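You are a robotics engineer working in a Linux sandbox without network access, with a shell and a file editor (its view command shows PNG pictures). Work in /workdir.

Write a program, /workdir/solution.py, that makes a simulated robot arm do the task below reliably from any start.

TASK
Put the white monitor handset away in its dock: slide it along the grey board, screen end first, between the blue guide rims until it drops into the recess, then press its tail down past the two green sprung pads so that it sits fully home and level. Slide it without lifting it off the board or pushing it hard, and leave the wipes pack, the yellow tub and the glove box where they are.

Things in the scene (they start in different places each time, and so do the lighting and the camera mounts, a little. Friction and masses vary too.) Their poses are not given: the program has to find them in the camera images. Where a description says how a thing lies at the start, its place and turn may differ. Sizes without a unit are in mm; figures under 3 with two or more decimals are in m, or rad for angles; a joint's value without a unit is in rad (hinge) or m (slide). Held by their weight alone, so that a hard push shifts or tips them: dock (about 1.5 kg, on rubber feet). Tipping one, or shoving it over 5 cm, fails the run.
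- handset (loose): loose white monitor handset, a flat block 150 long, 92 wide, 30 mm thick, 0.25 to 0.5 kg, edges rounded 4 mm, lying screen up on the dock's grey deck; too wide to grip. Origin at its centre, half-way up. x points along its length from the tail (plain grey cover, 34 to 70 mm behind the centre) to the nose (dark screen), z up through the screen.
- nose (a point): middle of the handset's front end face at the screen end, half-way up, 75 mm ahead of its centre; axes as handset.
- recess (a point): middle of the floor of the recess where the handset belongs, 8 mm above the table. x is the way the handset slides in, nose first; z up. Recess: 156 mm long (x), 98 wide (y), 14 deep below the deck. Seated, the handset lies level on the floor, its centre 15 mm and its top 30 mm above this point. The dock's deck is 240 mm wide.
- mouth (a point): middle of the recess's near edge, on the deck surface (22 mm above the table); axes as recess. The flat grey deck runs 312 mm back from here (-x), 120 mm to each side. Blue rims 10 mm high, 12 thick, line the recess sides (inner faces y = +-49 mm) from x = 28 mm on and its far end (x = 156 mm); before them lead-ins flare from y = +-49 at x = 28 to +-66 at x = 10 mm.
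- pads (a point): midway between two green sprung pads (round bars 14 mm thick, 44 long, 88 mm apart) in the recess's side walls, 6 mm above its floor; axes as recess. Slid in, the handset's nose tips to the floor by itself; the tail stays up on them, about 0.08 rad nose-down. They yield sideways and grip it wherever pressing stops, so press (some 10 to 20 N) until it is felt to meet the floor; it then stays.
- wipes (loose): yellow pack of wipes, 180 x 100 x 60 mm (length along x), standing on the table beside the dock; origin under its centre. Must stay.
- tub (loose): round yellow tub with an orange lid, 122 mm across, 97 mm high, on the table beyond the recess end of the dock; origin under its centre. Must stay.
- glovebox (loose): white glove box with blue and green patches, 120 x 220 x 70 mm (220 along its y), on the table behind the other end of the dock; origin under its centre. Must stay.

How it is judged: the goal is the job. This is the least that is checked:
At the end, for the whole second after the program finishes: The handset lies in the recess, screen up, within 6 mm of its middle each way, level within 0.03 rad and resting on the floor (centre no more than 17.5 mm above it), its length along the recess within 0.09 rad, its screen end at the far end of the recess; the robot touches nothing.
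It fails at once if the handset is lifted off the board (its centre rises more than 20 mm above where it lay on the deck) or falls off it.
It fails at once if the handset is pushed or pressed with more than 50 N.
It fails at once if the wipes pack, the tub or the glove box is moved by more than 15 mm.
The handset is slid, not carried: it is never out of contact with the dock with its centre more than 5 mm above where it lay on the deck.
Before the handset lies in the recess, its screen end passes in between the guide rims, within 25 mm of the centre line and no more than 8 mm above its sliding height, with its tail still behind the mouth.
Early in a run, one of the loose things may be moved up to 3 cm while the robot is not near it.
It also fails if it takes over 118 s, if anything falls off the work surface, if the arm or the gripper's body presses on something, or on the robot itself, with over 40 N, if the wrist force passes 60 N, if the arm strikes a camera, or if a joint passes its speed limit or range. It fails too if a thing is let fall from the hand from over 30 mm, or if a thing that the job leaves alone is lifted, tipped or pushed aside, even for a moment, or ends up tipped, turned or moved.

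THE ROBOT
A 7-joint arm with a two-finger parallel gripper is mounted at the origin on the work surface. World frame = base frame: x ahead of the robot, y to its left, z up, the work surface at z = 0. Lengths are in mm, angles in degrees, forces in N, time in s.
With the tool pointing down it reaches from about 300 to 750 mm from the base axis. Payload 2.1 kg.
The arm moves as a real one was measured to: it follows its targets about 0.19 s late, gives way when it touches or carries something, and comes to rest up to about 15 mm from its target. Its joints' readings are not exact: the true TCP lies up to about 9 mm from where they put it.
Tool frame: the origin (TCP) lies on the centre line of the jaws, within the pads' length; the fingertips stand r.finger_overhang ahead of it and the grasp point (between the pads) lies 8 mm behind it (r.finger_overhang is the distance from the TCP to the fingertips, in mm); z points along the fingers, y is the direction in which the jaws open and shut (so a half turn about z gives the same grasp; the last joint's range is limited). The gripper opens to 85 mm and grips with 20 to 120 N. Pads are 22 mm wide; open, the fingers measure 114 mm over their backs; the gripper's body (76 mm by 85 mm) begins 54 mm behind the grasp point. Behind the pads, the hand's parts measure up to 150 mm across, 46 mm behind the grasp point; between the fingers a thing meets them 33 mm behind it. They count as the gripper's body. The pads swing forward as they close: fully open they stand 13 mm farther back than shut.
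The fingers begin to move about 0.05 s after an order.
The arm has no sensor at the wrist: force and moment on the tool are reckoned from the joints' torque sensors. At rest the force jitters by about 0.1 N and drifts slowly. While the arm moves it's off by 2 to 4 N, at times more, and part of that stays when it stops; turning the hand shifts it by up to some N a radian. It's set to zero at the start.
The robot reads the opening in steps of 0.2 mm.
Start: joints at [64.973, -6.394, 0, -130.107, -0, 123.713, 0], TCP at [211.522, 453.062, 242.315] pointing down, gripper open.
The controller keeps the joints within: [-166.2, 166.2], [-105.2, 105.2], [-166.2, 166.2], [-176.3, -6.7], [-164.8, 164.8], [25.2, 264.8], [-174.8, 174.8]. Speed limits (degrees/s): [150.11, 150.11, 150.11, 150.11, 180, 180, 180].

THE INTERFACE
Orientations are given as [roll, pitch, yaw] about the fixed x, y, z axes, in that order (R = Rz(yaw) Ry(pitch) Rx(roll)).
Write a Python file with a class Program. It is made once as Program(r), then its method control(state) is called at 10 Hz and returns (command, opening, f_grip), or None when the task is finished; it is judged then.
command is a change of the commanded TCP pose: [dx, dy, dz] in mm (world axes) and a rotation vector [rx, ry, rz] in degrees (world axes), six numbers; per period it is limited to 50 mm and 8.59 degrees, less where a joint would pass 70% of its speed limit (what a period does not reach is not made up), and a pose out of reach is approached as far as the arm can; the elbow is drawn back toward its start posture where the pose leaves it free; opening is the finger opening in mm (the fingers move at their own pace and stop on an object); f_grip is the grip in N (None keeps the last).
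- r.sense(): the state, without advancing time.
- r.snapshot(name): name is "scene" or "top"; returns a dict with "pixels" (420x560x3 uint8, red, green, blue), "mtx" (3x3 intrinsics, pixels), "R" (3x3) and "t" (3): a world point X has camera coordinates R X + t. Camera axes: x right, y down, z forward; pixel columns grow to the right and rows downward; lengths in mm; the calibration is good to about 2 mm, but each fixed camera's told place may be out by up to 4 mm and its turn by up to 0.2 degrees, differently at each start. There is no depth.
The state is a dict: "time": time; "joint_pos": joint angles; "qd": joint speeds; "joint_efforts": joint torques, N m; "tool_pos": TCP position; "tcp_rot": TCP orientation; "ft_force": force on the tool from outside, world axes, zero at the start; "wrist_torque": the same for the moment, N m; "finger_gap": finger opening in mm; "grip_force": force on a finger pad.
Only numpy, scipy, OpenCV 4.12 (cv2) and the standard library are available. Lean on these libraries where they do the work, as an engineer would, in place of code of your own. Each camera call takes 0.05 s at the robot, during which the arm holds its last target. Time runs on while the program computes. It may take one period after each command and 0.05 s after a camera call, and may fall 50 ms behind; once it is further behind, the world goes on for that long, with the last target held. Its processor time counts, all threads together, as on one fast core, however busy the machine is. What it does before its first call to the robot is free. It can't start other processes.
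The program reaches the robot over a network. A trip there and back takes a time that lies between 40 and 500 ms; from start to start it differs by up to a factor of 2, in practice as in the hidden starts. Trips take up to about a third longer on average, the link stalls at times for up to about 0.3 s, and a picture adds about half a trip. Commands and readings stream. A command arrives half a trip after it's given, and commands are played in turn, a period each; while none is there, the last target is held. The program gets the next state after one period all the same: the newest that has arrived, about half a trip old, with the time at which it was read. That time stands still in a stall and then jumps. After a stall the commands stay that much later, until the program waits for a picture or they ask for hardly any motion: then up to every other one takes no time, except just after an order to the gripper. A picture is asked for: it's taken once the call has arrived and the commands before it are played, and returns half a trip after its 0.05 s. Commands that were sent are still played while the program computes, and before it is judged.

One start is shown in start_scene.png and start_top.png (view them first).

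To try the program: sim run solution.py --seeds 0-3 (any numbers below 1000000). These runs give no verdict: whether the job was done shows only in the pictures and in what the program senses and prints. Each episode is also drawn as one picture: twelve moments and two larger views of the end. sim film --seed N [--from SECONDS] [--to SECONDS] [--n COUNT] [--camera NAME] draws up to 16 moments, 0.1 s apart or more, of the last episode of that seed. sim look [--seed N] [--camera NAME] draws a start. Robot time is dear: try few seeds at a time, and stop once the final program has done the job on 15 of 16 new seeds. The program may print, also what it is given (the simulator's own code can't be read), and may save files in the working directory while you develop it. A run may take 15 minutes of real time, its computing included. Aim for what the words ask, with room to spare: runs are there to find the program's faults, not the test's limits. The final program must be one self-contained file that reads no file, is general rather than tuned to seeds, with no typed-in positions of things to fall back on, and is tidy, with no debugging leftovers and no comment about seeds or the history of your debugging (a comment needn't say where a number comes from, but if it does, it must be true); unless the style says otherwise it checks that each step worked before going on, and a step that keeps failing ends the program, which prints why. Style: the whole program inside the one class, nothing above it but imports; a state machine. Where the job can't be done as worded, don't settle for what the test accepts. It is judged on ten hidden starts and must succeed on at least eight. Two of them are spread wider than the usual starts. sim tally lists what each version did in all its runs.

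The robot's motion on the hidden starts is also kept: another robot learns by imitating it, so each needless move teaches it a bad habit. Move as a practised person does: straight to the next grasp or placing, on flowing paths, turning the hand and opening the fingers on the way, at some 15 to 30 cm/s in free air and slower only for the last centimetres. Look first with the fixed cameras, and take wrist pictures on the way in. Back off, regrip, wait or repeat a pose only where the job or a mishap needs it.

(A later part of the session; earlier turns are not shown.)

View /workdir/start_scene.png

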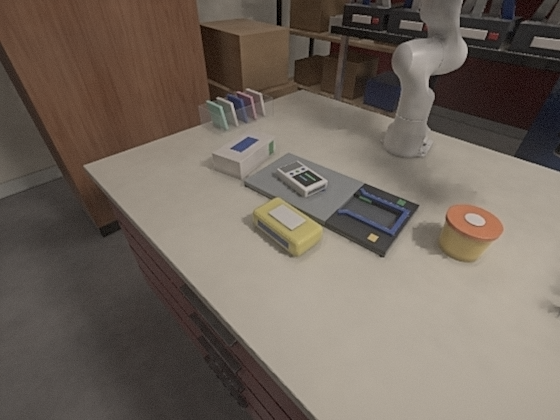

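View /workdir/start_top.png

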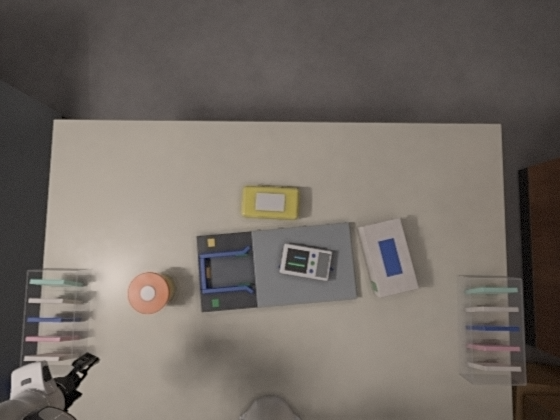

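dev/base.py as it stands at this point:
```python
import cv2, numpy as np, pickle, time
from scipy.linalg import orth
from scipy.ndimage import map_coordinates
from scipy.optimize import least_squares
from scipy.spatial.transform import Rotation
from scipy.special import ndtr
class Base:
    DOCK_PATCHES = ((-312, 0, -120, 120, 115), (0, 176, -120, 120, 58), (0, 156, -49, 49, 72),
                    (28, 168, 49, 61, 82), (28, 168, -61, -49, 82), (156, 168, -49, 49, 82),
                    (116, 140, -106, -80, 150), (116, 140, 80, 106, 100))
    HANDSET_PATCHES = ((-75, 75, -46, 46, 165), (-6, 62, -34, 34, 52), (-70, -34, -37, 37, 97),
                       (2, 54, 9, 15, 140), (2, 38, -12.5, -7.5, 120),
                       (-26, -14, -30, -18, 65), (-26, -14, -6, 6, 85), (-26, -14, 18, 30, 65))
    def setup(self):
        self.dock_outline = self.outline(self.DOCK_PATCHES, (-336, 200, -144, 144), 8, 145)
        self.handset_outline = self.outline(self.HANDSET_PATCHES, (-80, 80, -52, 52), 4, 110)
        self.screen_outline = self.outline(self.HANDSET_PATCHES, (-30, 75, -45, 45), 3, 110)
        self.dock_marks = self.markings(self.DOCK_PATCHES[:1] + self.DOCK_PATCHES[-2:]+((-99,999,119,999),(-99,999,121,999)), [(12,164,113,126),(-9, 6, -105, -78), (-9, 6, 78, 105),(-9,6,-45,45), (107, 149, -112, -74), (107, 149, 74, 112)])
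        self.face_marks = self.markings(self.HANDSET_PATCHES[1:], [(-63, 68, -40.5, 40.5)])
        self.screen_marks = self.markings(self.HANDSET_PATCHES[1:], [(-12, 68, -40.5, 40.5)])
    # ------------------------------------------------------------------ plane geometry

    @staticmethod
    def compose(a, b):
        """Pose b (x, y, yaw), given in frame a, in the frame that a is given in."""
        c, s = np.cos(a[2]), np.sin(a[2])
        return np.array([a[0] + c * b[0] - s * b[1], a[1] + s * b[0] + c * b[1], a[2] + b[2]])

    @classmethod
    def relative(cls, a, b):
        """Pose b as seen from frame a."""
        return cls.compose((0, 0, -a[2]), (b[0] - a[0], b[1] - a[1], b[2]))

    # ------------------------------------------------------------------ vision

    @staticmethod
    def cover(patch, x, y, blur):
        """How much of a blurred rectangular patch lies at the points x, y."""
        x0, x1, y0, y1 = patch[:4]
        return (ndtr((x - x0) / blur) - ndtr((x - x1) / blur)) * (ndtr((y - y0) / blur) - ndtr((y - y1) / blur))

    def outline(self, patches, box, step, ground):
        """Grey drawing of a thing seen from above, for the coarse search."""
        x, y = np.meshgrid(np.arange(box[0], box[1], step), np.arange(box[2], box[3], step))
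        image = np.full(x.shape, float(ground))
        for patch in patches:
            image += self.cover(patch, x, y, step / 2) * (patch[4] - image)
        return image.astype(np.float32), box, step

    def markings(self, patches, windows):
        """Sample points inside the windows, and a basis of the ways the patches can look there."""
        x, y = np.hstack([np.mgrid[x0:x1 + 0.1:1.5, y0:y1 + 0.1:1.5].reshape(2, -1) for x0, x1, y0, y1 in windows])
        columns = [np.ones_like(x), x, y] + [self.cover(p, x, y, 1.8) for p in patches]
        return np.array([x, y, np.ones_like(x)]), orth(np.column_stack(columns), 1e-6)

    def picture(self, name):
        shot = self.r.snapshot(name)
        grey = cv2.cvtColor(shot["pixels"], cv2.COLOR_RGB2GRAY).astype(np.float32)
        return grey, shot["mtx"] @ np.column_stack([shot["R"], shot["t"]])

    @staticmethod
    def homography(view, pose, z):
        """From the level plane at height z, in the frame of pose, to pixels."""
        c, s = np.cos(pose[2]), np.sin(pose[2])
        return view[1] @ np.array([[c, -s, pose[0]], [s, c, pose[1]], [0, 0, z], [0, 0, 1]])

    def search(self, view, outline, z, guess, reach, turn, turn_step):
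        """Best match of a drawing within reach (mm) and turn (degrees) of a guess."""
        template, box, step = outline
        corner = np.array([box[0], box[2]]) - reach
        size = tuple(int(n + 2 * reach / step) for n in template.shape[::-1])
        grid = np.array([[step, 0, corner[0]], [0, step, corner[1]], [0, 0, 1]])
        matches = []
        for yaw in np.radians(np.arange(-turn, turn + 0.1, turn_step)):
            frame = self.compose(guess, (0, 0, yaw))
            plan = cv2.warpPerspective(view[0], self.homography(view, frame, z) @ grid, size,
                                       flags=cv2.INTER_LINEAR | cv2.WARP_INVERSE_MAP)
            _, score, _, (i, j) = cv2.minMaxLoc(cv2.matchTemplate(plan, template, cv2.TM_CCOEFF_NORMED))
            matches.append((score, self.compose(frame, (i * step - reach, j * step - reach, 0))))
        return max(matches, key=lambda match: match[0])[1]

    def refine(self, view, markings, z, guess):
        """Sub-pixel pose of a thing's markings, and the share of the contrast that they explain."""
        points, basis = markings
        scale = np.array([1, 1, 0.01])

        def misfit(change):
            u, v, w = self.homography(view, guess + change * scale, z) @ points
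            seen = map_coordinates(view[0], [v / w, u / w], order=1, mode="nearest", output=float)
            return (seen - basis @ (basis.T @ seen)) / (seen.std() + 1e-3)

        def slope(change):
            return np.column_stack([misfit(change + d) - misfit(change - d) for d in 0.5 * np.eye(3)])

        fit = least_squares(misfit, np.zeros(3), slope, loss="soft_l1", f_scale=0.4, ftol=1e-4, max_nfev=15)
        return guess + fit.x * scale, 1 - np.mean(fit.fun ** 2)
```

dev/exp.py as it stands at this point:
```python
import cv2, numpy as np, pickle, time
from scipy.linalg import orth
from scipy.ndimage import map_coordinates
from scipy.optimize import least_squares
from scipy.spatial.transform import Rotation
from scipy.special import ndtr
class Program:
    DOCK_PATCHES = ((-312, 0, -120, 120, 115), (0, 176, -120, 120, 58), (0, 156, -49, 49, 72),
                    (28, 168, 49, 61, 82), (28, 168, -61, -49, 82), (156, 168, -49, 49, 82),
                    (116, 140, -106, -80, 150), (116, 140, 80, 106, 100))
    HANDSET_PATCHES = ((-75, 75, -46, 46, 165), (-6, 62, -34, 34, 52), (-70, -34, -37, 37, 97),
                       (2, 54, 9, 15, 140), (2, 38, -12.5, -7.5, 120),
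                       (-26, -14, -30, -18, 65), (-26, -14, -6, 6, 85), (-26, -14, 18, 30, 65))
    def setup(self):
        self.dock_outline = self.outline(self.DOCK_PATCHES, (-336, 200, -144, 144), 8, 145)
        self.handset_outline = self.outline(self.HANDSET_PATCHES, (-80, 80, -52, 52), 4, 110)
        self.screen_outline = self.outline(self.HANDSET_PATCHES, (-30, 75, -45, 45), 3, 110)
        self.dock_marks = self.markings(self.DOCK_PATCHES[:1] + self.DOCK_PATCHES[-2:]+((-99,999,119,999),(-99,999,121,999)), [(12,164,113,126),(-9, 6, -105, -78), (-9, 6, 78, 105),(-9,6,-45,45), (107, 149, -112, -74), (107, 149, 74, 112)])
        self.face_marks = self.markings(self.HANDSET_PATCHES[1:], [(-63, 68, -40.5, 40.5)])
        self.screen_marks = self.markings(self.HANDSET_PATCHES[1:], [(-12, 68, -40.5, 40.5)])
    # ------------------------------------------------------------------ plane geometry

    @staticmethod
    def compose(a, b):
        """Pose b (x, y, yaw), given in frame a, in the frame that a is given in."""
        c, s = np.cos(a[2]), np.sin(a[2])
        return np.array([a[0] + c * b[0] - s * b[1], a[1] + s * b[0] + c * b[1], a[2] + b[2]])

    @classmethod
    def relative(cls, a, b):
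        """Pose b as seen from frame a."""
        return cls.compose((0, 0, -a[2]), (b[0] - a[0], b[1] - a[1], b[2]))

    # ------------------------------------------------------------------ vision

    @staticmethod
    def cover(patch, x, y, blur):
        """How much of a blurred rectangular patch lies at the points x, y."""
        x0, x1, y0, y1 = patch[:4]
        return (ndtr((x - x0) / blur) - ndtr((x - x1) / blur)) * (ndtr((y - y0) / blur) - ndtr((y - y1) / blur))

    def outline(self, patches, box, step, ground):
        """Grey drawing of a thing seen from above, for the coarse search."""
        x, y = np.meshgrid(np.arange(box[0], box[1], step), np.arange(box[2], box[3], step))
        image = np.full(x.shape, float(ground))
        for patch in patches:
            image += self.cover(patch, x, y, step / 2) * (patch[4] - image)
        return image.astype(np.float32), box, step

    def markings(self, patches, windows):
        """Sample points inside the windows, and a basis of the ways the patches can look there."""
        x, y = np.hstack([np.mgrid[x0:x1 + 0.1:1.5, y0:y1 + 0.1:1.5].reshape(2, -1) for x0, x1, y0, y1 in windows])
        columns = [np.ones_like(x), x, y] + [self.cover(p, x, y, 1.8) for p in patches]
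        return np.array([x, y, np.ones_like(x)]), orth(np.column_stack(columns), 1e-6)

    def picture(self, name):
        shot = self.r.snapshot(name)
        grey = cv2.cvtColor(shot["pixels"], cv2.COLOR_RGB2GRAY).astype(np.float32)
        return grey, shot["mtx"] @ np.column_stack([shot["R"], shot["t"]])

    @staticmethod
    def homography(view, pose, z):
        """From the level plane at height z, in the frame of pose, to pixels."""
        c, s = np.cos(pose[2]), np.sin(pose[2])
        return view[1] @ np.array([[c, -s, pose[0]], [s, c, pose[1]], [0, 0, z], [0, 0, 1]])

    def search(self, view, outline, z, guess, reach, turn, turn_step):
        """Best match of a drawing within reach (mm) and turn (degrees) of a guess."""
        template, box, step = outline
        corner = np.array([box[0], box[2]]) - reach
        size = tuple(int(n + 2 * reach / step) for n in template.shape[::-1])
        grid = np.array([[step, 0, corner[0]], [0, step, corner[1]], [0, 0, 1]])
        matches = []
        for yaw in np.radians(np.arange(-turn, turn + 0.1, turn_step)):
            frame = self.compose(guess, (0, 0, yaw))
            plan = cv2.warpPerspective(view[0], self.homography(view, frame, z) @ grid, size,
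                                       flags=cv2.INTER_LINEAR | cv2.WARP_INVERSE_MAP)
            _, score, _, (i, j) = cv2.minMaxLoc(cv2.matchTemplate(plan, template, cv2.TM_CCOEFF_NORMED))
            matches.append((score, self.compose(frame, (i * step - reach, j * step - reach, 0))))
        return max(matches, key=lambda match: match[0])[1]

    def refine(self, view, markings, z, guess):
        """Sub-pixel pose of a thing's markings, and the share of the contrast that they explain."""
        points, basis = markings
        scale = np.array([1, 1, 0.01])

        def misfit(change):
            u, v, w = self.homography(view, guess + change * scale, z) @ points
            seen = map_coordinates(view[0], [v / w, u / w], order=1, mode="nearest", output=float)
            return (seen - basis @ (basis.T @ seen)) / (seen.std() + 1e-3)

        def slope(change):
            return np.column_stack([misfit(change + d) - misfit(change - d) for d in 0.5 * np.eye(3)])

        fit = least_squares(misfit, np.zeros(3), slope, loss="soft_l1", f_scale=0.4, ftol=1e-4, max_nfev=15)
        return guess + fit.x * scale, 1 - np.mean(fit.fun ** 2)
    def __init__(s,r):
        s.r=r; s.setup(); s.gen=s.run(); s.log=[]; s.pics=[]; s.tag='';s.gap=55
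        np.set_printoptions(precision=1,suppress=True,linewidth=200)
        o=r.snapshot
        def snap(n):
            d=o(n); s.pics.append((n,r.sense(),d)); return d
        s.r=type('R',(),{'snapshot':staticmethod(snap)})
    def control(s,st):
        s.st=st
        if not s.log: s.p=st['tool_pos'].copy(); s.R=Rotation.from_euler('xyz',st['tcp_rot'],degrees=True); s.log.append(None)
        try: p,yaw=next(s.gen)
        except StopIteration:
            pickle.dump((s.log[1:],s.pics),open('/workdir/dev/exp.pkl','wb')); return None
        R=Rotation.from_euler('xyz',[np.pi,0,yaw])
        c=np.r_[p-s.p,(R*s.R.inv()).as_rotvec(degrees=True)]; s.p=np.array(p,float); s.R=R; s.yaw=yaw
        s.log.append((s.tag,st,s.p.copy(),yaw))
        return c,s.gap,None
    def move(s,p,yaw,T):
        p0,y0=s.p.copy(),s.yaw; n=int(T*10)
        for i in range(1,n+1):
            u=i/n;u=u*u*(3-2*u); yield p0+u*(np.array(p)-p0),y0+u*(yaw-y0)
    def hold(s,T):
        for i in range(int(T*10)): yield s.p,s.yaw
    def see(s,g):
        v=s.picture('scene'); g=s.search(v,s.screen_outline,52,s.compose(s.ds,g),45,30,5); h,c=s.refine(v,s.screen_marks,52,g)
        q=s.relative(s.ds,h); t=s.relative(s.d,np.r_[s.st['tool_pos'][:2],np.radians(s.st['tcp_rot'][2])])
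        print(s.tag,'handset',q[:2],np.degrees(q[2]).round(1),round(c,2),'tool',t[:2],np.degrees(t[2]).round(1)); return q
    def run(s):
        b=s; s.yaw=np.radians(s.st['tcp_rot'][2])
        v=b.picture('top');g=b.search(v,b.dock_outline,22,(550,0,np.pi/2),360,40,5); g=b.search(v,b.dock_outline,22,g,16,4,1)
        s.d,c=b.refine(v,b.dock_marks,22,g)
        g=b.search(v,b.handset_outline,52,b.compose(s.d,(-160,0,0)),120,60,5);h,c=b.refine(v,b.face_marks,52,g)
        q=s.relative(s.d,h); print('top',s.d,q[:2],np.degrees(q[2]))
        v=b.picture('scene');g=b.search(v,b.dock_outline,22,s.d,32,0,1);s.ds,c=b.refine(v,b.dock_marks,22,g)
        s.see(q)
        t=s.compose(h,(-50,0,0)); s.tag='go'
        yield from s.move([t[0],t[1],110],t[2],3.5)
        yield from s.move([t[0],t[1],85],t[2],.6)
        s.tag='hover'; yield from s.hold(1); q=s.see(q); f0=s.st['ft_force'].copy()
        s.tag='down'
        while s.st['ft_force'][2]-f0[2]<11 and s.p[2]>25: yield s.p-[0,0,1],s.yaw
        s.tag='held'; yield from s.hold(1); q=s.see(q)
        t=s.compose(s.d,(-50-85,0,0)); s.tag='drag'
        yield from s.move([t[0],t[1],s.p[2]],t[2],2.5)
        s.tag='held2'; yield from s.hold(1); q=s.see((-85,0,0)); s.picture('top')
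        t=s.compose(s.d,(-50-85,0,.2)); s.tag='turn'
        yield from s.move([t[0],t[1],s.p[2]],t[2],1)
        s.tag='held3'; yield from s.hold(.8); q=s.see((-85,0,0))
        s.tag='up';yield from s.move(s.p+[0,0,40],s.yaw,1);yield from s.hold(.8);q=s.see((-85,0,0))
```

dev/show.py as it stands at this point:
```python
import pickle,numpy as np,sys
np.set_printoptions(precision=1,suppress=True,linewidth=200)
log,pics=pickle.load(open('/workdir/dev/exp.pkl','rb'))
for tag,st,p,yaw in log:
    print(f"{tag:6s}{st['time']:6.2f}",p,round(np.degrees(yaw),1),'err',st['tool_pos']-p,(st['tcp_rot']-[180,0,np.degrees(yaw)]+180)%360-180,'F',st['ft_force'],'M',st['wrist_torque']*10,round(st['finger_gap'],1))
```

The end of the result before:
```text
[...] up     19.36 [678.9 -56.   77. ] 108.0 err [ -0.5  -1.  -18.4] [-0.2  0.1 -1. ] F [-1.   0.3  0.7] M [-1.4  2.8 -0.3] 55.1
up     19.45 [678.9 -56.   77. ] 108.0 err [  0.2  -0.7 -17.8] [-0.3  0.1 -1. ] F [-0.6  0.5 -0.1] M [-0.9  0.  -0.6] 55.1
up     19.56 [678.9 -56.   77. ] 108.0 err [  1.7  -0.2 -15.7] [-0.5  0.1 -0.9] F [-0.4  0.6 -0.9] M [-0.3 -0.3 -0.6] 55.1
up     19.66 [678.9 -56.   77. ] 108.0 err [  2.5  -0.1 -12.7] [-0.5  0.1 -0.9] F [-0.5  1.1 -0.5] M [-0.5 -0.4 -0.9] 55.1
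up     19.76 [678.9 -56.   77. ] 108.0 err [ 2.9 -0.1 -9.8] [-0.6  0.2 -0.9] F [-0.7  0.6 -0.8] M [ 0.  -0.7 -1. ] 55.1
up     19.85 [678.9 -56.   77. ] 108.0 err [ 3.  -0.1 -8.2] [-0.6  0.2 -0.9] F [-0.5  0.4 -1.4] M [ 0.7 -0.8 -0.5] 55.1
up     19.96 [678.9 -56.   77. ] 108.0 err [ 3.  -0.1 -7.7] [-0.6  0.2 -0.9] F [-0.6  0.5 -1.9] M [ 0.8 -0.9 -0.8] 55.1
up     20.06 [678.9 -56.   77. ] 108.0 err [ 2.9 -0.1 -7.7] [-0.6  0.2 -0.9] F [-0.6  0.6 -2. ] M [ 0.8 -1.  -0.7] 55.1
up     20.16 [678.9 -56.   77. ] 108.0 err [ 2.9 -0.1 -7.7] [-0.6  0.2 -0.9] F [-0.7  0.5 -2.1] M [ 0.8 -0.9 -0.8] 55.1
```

```bash
cd /workdir/dev; cp exp.pkl exp9a.pkl
python3 - <<'E'
s=open('base.py').read()
s=s.replace("""        fit = least_squares(misfit, np.zeros(3),""","""        shifts = np.arange(-reach, reach + 1, 4.0)
        start = min((np.array([x, y, 0]) for x in shifts for y in shifts), key=lambda c: np.abs(misfit(c)).sum())
        fit = least_squares(misfit, start,""").replace("def refine(self, view, markings, z, guess)","def refine(self, view, markings, z, guess, reach=0)")
s=s.replace("[(-12, 68, -40.5, 40.5)]","[(-63, 68, -40.5, -15),(56,68,-14,40.5)]")
open('base.py','w').write(s)
e=open('exp_body.txt').read()
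e=e.replace("s.gap=55","s.gap=85").replace("g=b.search(v,b.dock_outline,22,s.d,32,0,1);s.ds,c=b.refine(v,b.dock_marks,22,g)","s.ds,c=b.refine(v,b.dock_marks,22,s.d,20)")
e=e.replace("g=s.search(v,s.screen_outline,52,s.compose(s.ds,g),45,30,5); h,c=s.refine(v,s.screen_marks,52,g)","h,c=max((s.refine(v,s.screen_marks,z,s.compose(s.ds,np.add(g,(0,0,a))),12) for a in (-.08,.08)),key=lambda m:m[1])").replace("def see(s,g)","def see(s,g,z=52)")
e=e[:e.index("        t=s.compose(h,(-50,0,0))")]+'''        G=(-10,0,-np.pi/2)
        t=s.compose(h,G); s.tag='go'
        yield from s.move([t[0],t[1],100],t[2],3.2)
        yield from s.move([t[0],t[1],72],t[2],.6)
        s.tag='hover'; yield from s.hold(.6); q=s.see(q); f0=s.st['ft_force'].copy()
        s.tag='down'
        yield from s.move([t[0],t[1],35],t[2],1)
        yield from s.hold(.5)
        while s.st['ft_force'][2]-f0[2]<13 and s.p[2]>5: yield s.p-[0,0,1],s.yaw
        s.tag='held'; yield from s.hold(.5); q=s.see(q)
        def to(g): return s.compose(s.compose(s.d,g),G)
        t=to((-80,0,0)); s.tag='drag'
        yield from s.move([t[0],t[1],s.p[2]],t[2],2)
        s.tag='held2'; yield from s.hold(.7); q=s.see((-85,0,0))
        t=to((-80,0,.17)); s.tag='turn'
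        yield from s.move([t[0],t[1],s.p[2]],t[2],.8)
        s.tag='held3'; yield from s.hold(.7); q=s.see((-85,0,0.17))
        t=to((-80,0,0)); s.tag='turn'
        yield from s.move([t[0],t[1],s.p[2]],t[2],.8)
        s.tag='held4'; yield from s.hold(.7); q=s.see((-85,0,0))
        t=to((92,0,0)); s.tag='in'
        yield from s.move([t[0],t[1],s.p[2]],t[2],3.5)
        s.tag='held5'; yield from s.hold(.7);q=s.see((78,0,0),38)
        s.tag='press';yield from s.move(s.p-[0,0,22],s.yaw,1.5);yield from s.hold(.7)
        s.tag='up';yield from s.move([*s.st['tool_pos'][:2],110],s.yaw,1);yield from s.hold(.5);q=s.see((78,0,0),38)
'''
open('exp_body.txt','w').write(e)
E
(cat base.py | sed 's/class Base/class Program/'; cat exp_body.txt) > exp.py
cat > pics.py <<'E'
import pickle,numpy as np,cv2,sys
log,pics=pickle.load(open(sys.argv[1] if len(sys.argv)>1 else '/workdir/dev/exp.pkl','rb'))[:2]
o=[]
for n,st,d in pics[2:]:
    u=d['mtx']@(d['R']@np.r_[st['tool_pos'][:2],50]+d['t']);u=u[:2]/u[2]
    o.append(cv2.resize(cv2.getRectSubPix(d['pixels'][...,::-1].copy(),(110,90),tuple(u)),None,fx=4,fy=4,interpolation=cv2.INTER_CUBIC))
while len(o)%4:o.append(o[0]*0)
cv2.imwrite('/workdir/z1.png',np.vstack([np.hstack(o[i:i+4]) for i in range(0,len(o),4)]))
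E
cd ..; sim run dev/exp.py --seeds 9; python3 dev/show.py | awk 'NR>38' | awk '/^(in|press)/||NR%3==0'; python3 dev/pics.py
```

View /workdir/z1.png

View /workdir/pics/film_3_9.png

```text
seed 9: ran (24.83 s, 0.1 s of it while the program computed)
  peaks (forces smoothed over 0.04 s; joint_speed as a share of its limit): {'wrist_N': 16.52, 'joint_speed': 0.21}
  printed:
    top [663.5  78.2   1.7] [-150.9   31.3] 16.510602558080496
     handset [-151.1   29.5] 17.0 0.98 tool [423.9 406.3] -31.6
    hover handset [-151.1   29.6] 16.9 0.96 tool [-157.4   35. ] -73.2
    held handset [-151.5   29.4] 16.8 0.94 tool [-157.7   32.7] -73.6
    held2 handset [-92.7   0.1] 2.9 0.7 tool [-102.9   -1. ] -89.7
    held3 handset [-83.9   0.4] 8.4 0.66 tool [-94.6  -2.4] -81.8
    held4 handset [-84.5  -2.3] 9.7 0.68 tool [-94.8  -7.1] -88.7
    held5 handset [64.6  7.6] 4.5 0.67 tool [80.8  1.7] -89.3
    up handset [85.3 -0.3] 0.6 0.79 tool [80.7 -2.3] -89.3
seed 9 drawn, picture: /workdir/pics/film_4_9.png
1 run
hover   4.79 [653.6 -84.5  72. ] 23.1 err [-7.7  3.2  5.7] [ 0.6  0.2 -0.1] F [-1.8 -0.5  0.1] M [ 0.3 -0.3  1. ] 85.1
hover   5.09 [653.6 -84.5  72. ] 23.1 err [-7.5  2.5 -1.3] [0.8 0.4 0.3] F [-1.3 -1.   0.2] M [ 0.4 -0.4  1.3] 85.1
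down    5.68 [653.6 -84.5  64. ] 23.1 err [-6.1  2.1  6.6] [0.8 0.4 0.3] F [-1.5 -1.4 -0.5] M [ 0.4 -1.1  1.7] 85.1
down    5.98 [653.6 -84.5  48. ] 23.1 err [-5.7  2.6 21.9] [0.8 0.3 0.3] F [-2.1 -1.  -0.7] M [ 0.1 -1.7  1.6] 85.1
down    6.28 [653.6 -84.5  36. ] 23.1 err [-5.6  2.3 23.1] [0.7 0.3 0.3] F [-0.7 -2.4 -1. ] M [ 0.6 -1.4  2.4] 85.1
down    6.58 [653.6 -84.5  35. ] 23.1 err [-4.7  2.1 15.6] [0.5 0.3 0.2] F [-4.  -0.2  8.6] M [-0.7  7.2  0.1] 85.1
down    6.88 [653.6 -84.5  35. ] 23.1 err [-4.6  2.1 15.4] [0.5 0.3 0. ] F [-6.  -0.1 12. ] M [-0.8 11.1 -0.1] 85.1
down    7.17 [653.6 -84.5  32. ] 23.1 err [-4.6  2.2 18.3] [ 0.5  0.3 -0. ] F [-6.  -0.2 11.8] M [-0.8 10.7  0.1] 85.1
held    7.48 [653.6 -84.5  30. ] 23.1 err [-4.6  2.2 20.3] [ 0.5  0.4 -0. ] F [-6.4 -0.1 13. ] M [-0.9 11.4 -0. ] 85.1
held    7.78 [653.6 -84.5  30. ] 23.1 err [-4.6  2.2 20.2] [ 0.5  0.4 -0.1] F [-6.8  0.1 14.5] M [-1.1 13.  -0.3] 85.1
drag    8.38 [654.1 -82.5  30. ] 22.6 err [-5.1  0.2 20.1] [0.5 0.4 0.4] F [-7.1  0.1 14.3] M [-0.9 12.7 -0.2] 85.1
drag    8.68 [656.7 -73.1  30. ] 20.5 err [-7.6 -9.1 20.1] [0.4 0.4 2.4] F [-6.6 -0.2 13.2] M [-2.4 11.5 -0.4] 85.1
drag    8.97 [660.7 -58.7  30. ] 17.3 err [-10.5 -22.7  20.1] [0.2 0.3 4.3] F [-3.5 -3.   8.7] M [-8.1  4.7  0.6] 85.1
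drag    9.28 [665.2 -42.4  30. ] 13.6 err [-11.3 -35.5  19.8] [-0.1 -0.1  5.3] F [-3.1 -6.4  8.5] M [-14.3   1.    1.8] 85.1
drag    9.57 [669.4 -27.1  30. ] 10.1 err [ -8.2 -36.   19.7] [-0.3 -0.5  5.5] F [-2.1 -6.3  8.9] M [-13.5  -1.2   2.6] 85.1
drag    9.88 [672.6 -15.7  30. ] 7.6 err [ -4.8 -29.5  19.6] [-0.4 -0.9  4.6] F [-0.4 -6.8  8.3] M [-13.   -1.6   2.7] 85.1
drag   10.17 [673.8 -11.3  30. ] 6.6 err [ -1.3 -21.5  19.6] [-0.4 -1.2  2.7] F [-1.9 -6.   9.6] M [-13.8  -1.1   2.7] 85.1
held2  10.47 [673.8 -11.3  30. ] 6.6 err [  1.9 -13.3  19.6] [-0.4 -1.4  0.7] F [-2.3 -6.   8.5] M [-15.3  -1.3   2.7] 85.1
held2  10.77 [673.8 -11.3  30. ] 6.6 err [  2.4 -12.7  19.5] [-0.5 -1.4  0.3] F [-2.2 -5.7  8.8] M [-14.   -1.1   2.6] 85.1
turn   11.38 [674.1 -11.2  30. ] 8.1 err [  2.2 -12.7  19.3] [-0.8 -1.3 -1.2] F [-2.4 -6.1  9.1] M [-14.4  -1.3   2.9] 85.1
turn   11.68 [674.9 -11.   30. ] 13.2 err [  1.3 -12.9  19.3] [-0.9 -1.3 -6.2] F [-3.3 -6.4  9.4] M [-14.5   1.4   1.9] 85.1
turn   11.98 [675.5 -10.9  30. ] 16.3 err [ 0.9 -9.1 19.1] [-1.  -1.2 -6.8] F [-2.3 -5.4  9. ] M [-9.6  1.5  1.2] 85.1
held3  12.28 [675.5 -10.9  30. ] 16.3 err [ 1.2 -5.3 19.2] [-0.9 -1.2 -2.7] F [-2.4 -3.7  9.7] M [-8.2  3.1 -0.1] 85.1
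held3  12.58 [675.5 -10.9  30. ] 16.3 err [ 1.2 -4.7 19.1] [-0.9 -1.2 -1.5] F [-3.4 -4.3 11.1] M [-7.5  4.9  0.6] 85.1
turn   13.17 [675.2 -11.   30. ] 14.8 err [ 1.5 -4.6 19.1] [-0.9 -1.2  0. ] F [-4.  -4.3 11.3] M [-7.3  6.2  0.3] 85.1
turn   13.47 [674.3 -11.1  30. ] 9.6 err [ 2.4 -4.5 19.1] [-0.9 -1.2  5.2] F [-4.1 -4.1 11.2] M [-6.8  6.   0.5] 85.1
turn   13.78 [673.8 -11.3  30. ] 6.6 err [ 4.  -4.3 19.2] [-0.9 -1.3  6.5] F [-0.3 -2.6  7.5] M [-2.8 -6.2  4.2] 85.1
held4  14.07 [673.8 -11.3  30. ] 6.6 err [ 6.7 -4.  19.2] [-0.8 -1.6  2.5] F [ 1.5 -2.   7.1] M [ -3.4 -10.6   4.1] 85.1
held4  14.37 [673.8 -11.3  30. ] 6.6 err [ 7.5 -3.9 19.2] [-0.8 -1.6  1.4] F [ 2.2 -1.6  6.2] M [ -3.3 -11.6   3.8] 85.1
in     14.57 [673.7 -10.8  30. ] 6.6 err [ 7.7 -4.3 19.2] [-0.8 -1.6  1.3] F [ 2.2 -1.9  6.6] M [ -3.1 -11.    4. ] 85.1
in     14.97 [673.6  -9.6  30. ] 6.6 err [ 7.8 -5.5 19.2] [-0.8 -1.6  1.2] F [ 2.1 -1.9  6.7] M [ -3.  -11.1   4.2] 85.1
in     15.05 [673.4  -7.7  30. ] 6.6 err [ 8.1 -7.5 19.2] [-0.8 -1.6  1.2] F [ 2.1 -1.9  6.8] M [ -2.9 -10.9   4.1] 85.1
in     15.17 [673.1  -5.1  30. ] 6.6 err [  8.4 -10.1  19.2] [-0.8 -1.6  1.2] F [ 2.3 -1.9  6.7] M [ -2.9 -11.    4. ] 85.1
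in     15.27 [672.7  -1.8  30. ] 6.6 err [  8.7 -13.4  19.2] [-0.8 -1.6  1.2] F [ 2.4 -2.3  6.6] M [ -3.8 -11.4   4.1] 85.1
in     15.36 [672.3   2.1  30. ] 6.6 err [  9.2 -17.2  19.2] [-0.8 -1.6  1.2] F [ 2.5 -2.8  6.5] M [ -5.5 -11.8   4.1] 85.1
in     15.47 [671.7   6.5  30. ] 6.6 err [  9.7 -21.5  19.2] [-0.8 -1.7  1.1] F [ 1.5 -4.   7. ] M [ -8.2 -10.    4. ] 85.1
in     15.56 [671.2  11.4  30. ] 6.6 err [ 10.3 -26.2  19.2] [-0.8 -1.7  1. ] F [ 1.3 -5.1  7.4] M [-10.3  -8.3   3.8] 85.1
in     15.67 [670.6  16.8  30. ] 6.6 err [ 10.9 -31.   19.2] [-0.8 -1.7  0.8] F [ 0.6 -6.1  8.2] M [-14.   -5.5   2.8] 85.1
in     15.77 [669.9  22.6  30. ] 6.6 err [ 11.6 -35.5  19.2] [-0.8 -1.7  0.7] F [-0.3 -6.   9. ] M [-15.   -3.9   2.3] 85.1
in     15.87 [669.2  28.8  30. ] 6.6 err [ 12.4 -38.8  19.2] [-0.8 -1.7  0.5] F [-0.5 -5.7  9.4] M [-15.8  -3.3   1.8] 85.1
in     15.97 [668.4  35.2  30. ] 6.6 err [ 13.2 -40.9  19.2] [-0.7 -1.7  0.5] F [-0.5 -6.1  9.9] M [-15.5  -3.4   2.3] 85.1
in     16.07 [667.7  42.   30. ] 6.6 err [ 14.  -42.1  19.2] [-0.7 -1.7  0.5] F [-1.5 -7.3  9.8] M [-15.3  -3.9   3.9] 85.1
in     16.16 [666.9  48.9  30. ] 6.6 err [ 14.7 -43.6  19.2] [-0.7 -1.7  0.5] F [-2.  -6.7  9.3] M [-15.9  -4.7   3.7] 85.1
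in     16.27 [666.1  56.   30. ] 6.6 err [ 15.5 -44.   19.2] [-0.7 -1.7  0.5] F [-1.  -6.4 10.7] M [-15.8  -3.6   3.1] 85.1
in     16.36 [665.2  63.2  30. ] 6.6 err [ 16.2 -45.4  19.2] [-0.7 -1.7  0.4] F [-0.8 -7.4 10.8] M [-15.8  -3.9   3.7] 85.1
in     16.46 [664.4  70.5  30. ] 6.6 err [ 16.8 -46.2  19.2] [-0.7 -1.7  0.4] F [-0.8 -6.2 10.5] M [-16.9  -4.4   2.8] 85.1
in     16.57 [663.5  77.8  30. ] 6.6 err [ 17.3 -46.3  19.2] [-0.6 -1.7  0.4] F [-0.6 -8.7  9.9] M [-16.6  -5.1   4.5] 85.1
in     16.67 [662.7  85.1  30. ] 6.6 err [ 17.8 -46.6  19.2] [-0.6 -1.7  0.4] F [-0.5 -6.3 11. ] M [-15.5  -4.1   2.8] 85.1
in     16.76 [661.9  92.4  30. ] 6.6 err [ 18.3 -48.9  19.1] [-0.8 -1.7  0.5] F [ -0.2 -10.5  10.1] M [-25.8  -6.2   3.1] 85.1
in     16.87 [661.1  99.5  30. ] 6.6 err [ 18.7 -51.8  19. ] [-0.9 -1.7  0.4] F [  0.9 -11.1   9.9] M [-28.1  -7.1   2.6] 85.1
in     16.97 [660.3 106.4  30. ] 6.6 err [ 19.1 -53.6  19. ] [-1.  -1.7  0.3] F [ -0.  -10.2  10.6] M [-24.7  -6.1   2.9] 85.1
in     17.05 [659.5 113.1  30. ] 6.6 err [ 19.4 -54.6  18.9] [-1.  -1.7  0.3] F [-0.  -9.6  9.8] M [-24.6  -7.3   3. ] 85.1
in     17.17 [658.7 119.6  30. ] 6.6 err [ 19.2 -51.7  18.9] [-1.  -1.7  0.3] F [ 1.9 -9.7  9.4] M [-25.3  -8.3   2.5] 85.1
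in     17.27 [658.  125.7  30. ] 6.6 err [ 19.1 -49.9  18.9] [-1.  -1.7  0.4] F [ 1.5 -8.7  8.4] M [-22.5 -10.    3. ] 85.1
in     17.36 [657.4 131.5  30. ] 6.6 err [ 19.  -48.8  18.9] [-1.  -1.7  0.5] F [ 2.3 -9.5  8.8] M [-22.  -11.4   3.8] 85.1
in     17.46 [656.7 136.9  30. ] 6.6 err [ 18.7 -47.2  18.9] [-1.  -1.7  0.5] F [ 2.9 -8.4 10.2] M [-20.  -11.3   3.4] 85.1
in     17.56 [656.2 141.9  30. ] 6.6 err [ 18.3 -45.6  18.9] [-0.9 -1.7  0.6] F [ 3.  -8.7  8.9] M [-20.6 -15.    4.6] 85.1
in     17.66 [655.7 146.3  30. ] 6.6 err [ 18.  -43.5  19. ] [-0.9 -1.8  0.7] F [ 3.6 -8.3  8.5] M [-19.3 -16.4   4.8] 85.1
in     17.77 [655.2 150.2  30. ] 6.6 err [ 17.5 -40.   19. ] [-0.8 -1.8  0.8] F [ 4.  -7.8  8.8] M [-16.8 -16.7   5.3] 85.1
in     17.87 [654.9 153.4  30. ] 6.6 err [ 16.9 -36.4  19.1] [-0.8 -1.9  0.8] F [ 4.6 -7.2  6.7] M [-16.  -18.5   5.2] 85.1
in     17.97 [654.5 156.1  30. ] 6.6 err [ 16.2 -32.6  19.1] [-0.7 -1.9  0.9] F [ 5.  -5.9  7.3] M [-14.9 -17.9   4.3] 85.1
in     18.06 [654.3 158.   30. ] 6.6 err [ 15.5 -29.9  19.1] [-0.7 -1.9  0.8] F [ 1.4 -7.9  8.2] M [-17.6  -6.5   2.6] 85.1
in     18.17 [654.2 159.2  30. ] 6.6 err [ 14.9 -27.4  19. ] [-0.7 -1.9  0.5] F [ 0.2 -6.9  8.3] M [-16.6  -6.4   2.6] 85.1
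in     18.27 [654.1 159.6  30. ] 6.6 err [ 14.1 -24.6  18.7] [-0.7 -1.9  0.5] F [ 0.4 -7.3  8.5] M [-16.2  -6.5   3.3] 85.1
held5  18.57 [654.1 159.6  30. ] 6.6 err [ 1.4 -4.8  2.1] [-0.2 -0.4  0.7] F [-1.2 -1.1 -0.7] M [ 1.5 -0.2  1.9] 85.1
held5  18.87 [654.1 159.6  30. ] 6.6 err [-1.6 -1.4 -2.5] [-0.2  0.   0.7] F [-1.2 -1.8 -0.5] M [ 0.5 -1.4  2.1] 85.1
press  19.07 [654.1 159.6  29.7] 6.6 err [-1.6 -1.4 -2.2] [-0.2  0.   0.7] F [-1.3 -2.3 -0.8] M [ 0.7 -1.3  2.5] 85.1
press  19.52 [654.1 159.6  28.9] 6.6 err [-1.6 -1.4 -1.4] [-0.2  0.   0.7] F [-0.8 -2.2 -1. ] M [ 0.5 -1.2  2.1] 85.1
press  19.61 [654.1 159.6  27.7] 6.6 err [-1.6 -1.4 -0.2] [-0.2  0.   0.7] F [-0.9 -2.1 -0.9] M [ 0.6 -1.3  2.1] 85.1
press  19.72 [654.1 159.6  26.1] 6.6 err [-1.6 -1.4  1.4] [-0.2  0.   0.7] F [-0.9 -2.1 -0.9] M [ 0.5 -1.1  2.1] 85.1
press  19.82 [654.1 159.6  24.3] 6.6 err [-1.6 -1.4  3.2] [-0.2  0.   0.7] F [-0.9 -2.2 -0.9] M [ 0.6 -1.1  2.2] 85.1
press  19.91 [654.1 159.6  22.3] 6.6 err [-1.6 -1.4  5.3] [-0.2  0.   0.7] F [-0.9 -2.2 -0.9] M [ 0.5 -1.3  2.1] 85.1
press  20.02 [654.1 159.6  20.1] 6.6 err [-1.6 -1.4  7.4] [-0.2  0.   0.7] F [-1. -2. -1.] M [ 0.4 -1.4  2.2] 85.1
press  20.12 [654.1 159.6  17.9] 6.6 err [-1.6 -1.4  9.4] [-0.2  0.   0.7] F [-1.  -2.1 -1. ] M [ 0.5 -1.4  2.2] 85.1
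press  20.22 [654.1 159.6  15.7] 6.6 err [-2.  -1.5 10.7] [-0.3  0.1  0.7] F [-1.6 -1.6 -1.1] M [ 0.3 -1.8  2.3] 85.1
press  20.31 [654.1 159.6  13.7] 6.6 err [-2.7 -1.6 11.3] [-0.3  0.2  0.7] F [-1.1 -1.5 -0.3] M [ 0.6 -1.   1.8] 85.1
press  20.42 [654.1 159.6  11.9] 6.6 err [-3.7 -1.9 10.8] [-0.3  0.4  0.7] F [-2.5 -1.1 -0. ] M [ 0.8 -1.3  2.3] 85.1
press  20.52 [654.1 159.6  10.3] 6.6 err [-4.7 -2.1 10.1] [-0.3  0.6  0.7] F [-1.7 -2.7 -0.3] M [ 1.1 -1.   3. ] 85.1
press  20.62 [654.1 159.6   9.1] 6.6 err [-5.2 -2.2  9.1] [-0.3  0.7  0.7] F [-1.3 -1.7 -0.1] M [ 0.9 -0.7  2.1] 85.1
press  20.71 [654.1 159.6   8.3] 6.6 err [-5.4 -2.2  8. ] [-0.3  0.7  0.7] F [-0.4 -1.5  0. ] M [ 1.  -0.4  1.4] 85.1
press  20.80 [654.1 159.6   8. ] 6.6 err [-5.6 -2.3  6.4] [-0.3  0.7  0.7] F [-0.8 -1.9 -0. ] M [ 1.1 -0.6  2. ] 85.1
press  20.90 [654.1 159.6   8. ] 6.6 err [-5.8 -2.3  4.6] [-0.3  0.7  0.7] F [-0.8 -2.2  0.5] M [ 1.5 -0.2  2.1] 85.1
press  21.02 [654.1 159.6   8. ] 6.6 err [-6.  -2.3  2.8] [-0.3  0.7  0.7] F [-1.  -2.  -0.3] M [ 1.  -0.9  2.1] 85.1
press  21.12 [654.1 159.6   8. ] 6.6 err [-6.1 -2.4  1.8] [-0.3  0.7  0.7] F [-1.5 -1.8 -0.8] M [ 0.6 -1.5  2.2] 85.1
press  21.22 [654.1 159.6   8. ] 6.6 err [-6.2 -2.4  1.2] [-0.3  0.7  0.7] F [-1.4 -1.5 -1.5] M [ 0.1 -1.9  2. ] 85.1
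press  21.31 [654.1 159.6   8. ] 6.6 err [-6.2 -2.4  1.1] [-0.3  0.7  0.7] F [-1.7 -1.5 -1.3] M [ 0.2 -1.9  2. ] 85.1
press  21.41 [654.1 159.6   8. ] 6.6 err [-6.1 -2.3  1.1] [-0.3  0.7  0.7] F [-1.6 -1.3 -1.2] M [ 0.3 -1.9  2. ] 85.1
press  21.51 [654.1 159.6   8. ] 6.6 err [-6.1 -2.3  1.1] [-0.3  0.7  0.7] F [-1.6 -1.3 -1.2] M [ 0.2 -1.8  1.8] 85.1
up     21.61 [654.  159.6  10.9] 6.6 err [-5.9 -2.3 -1.8] [-0.3  0.7  0.7] F [-1.6 -1.2 -1.2] M [ 0.2 -1.9  1.8] 85.1
up     21.92 [652.  158.8  43.9] 6.6 err [ -4.   -1.5 -34.8] [-0.3  0.7  0.7] F [-1.6 -1.2 -1.3] M [ 0.1 -2.   1.8] 85.1
up     22.22 [649.3 157.8  88. ] 6.6 err [  3.6   0.7 -72.2] [-0.2  0.   0.7] F [-2.4 -1.5 -2.6] M [-0.  -2.4  2.5] 85.1
up     22.52 [648.  157.3 110. ] 6.6 err [ 11.5   2.5 -54. ] [-0.2 -1.   0.7] F [-1.6 -1.5 -1.9] M [-0.2 -2.   2.1] 85.1
up     22.81 [648.  157.3 110. ] 6.6 err [ 11.3   2.1 -11.6] [-0.2 -1.2  0.7] F [-2.4 -1.9 -0.2] M [ 0.4 -1.6  2.8] 85.1
```

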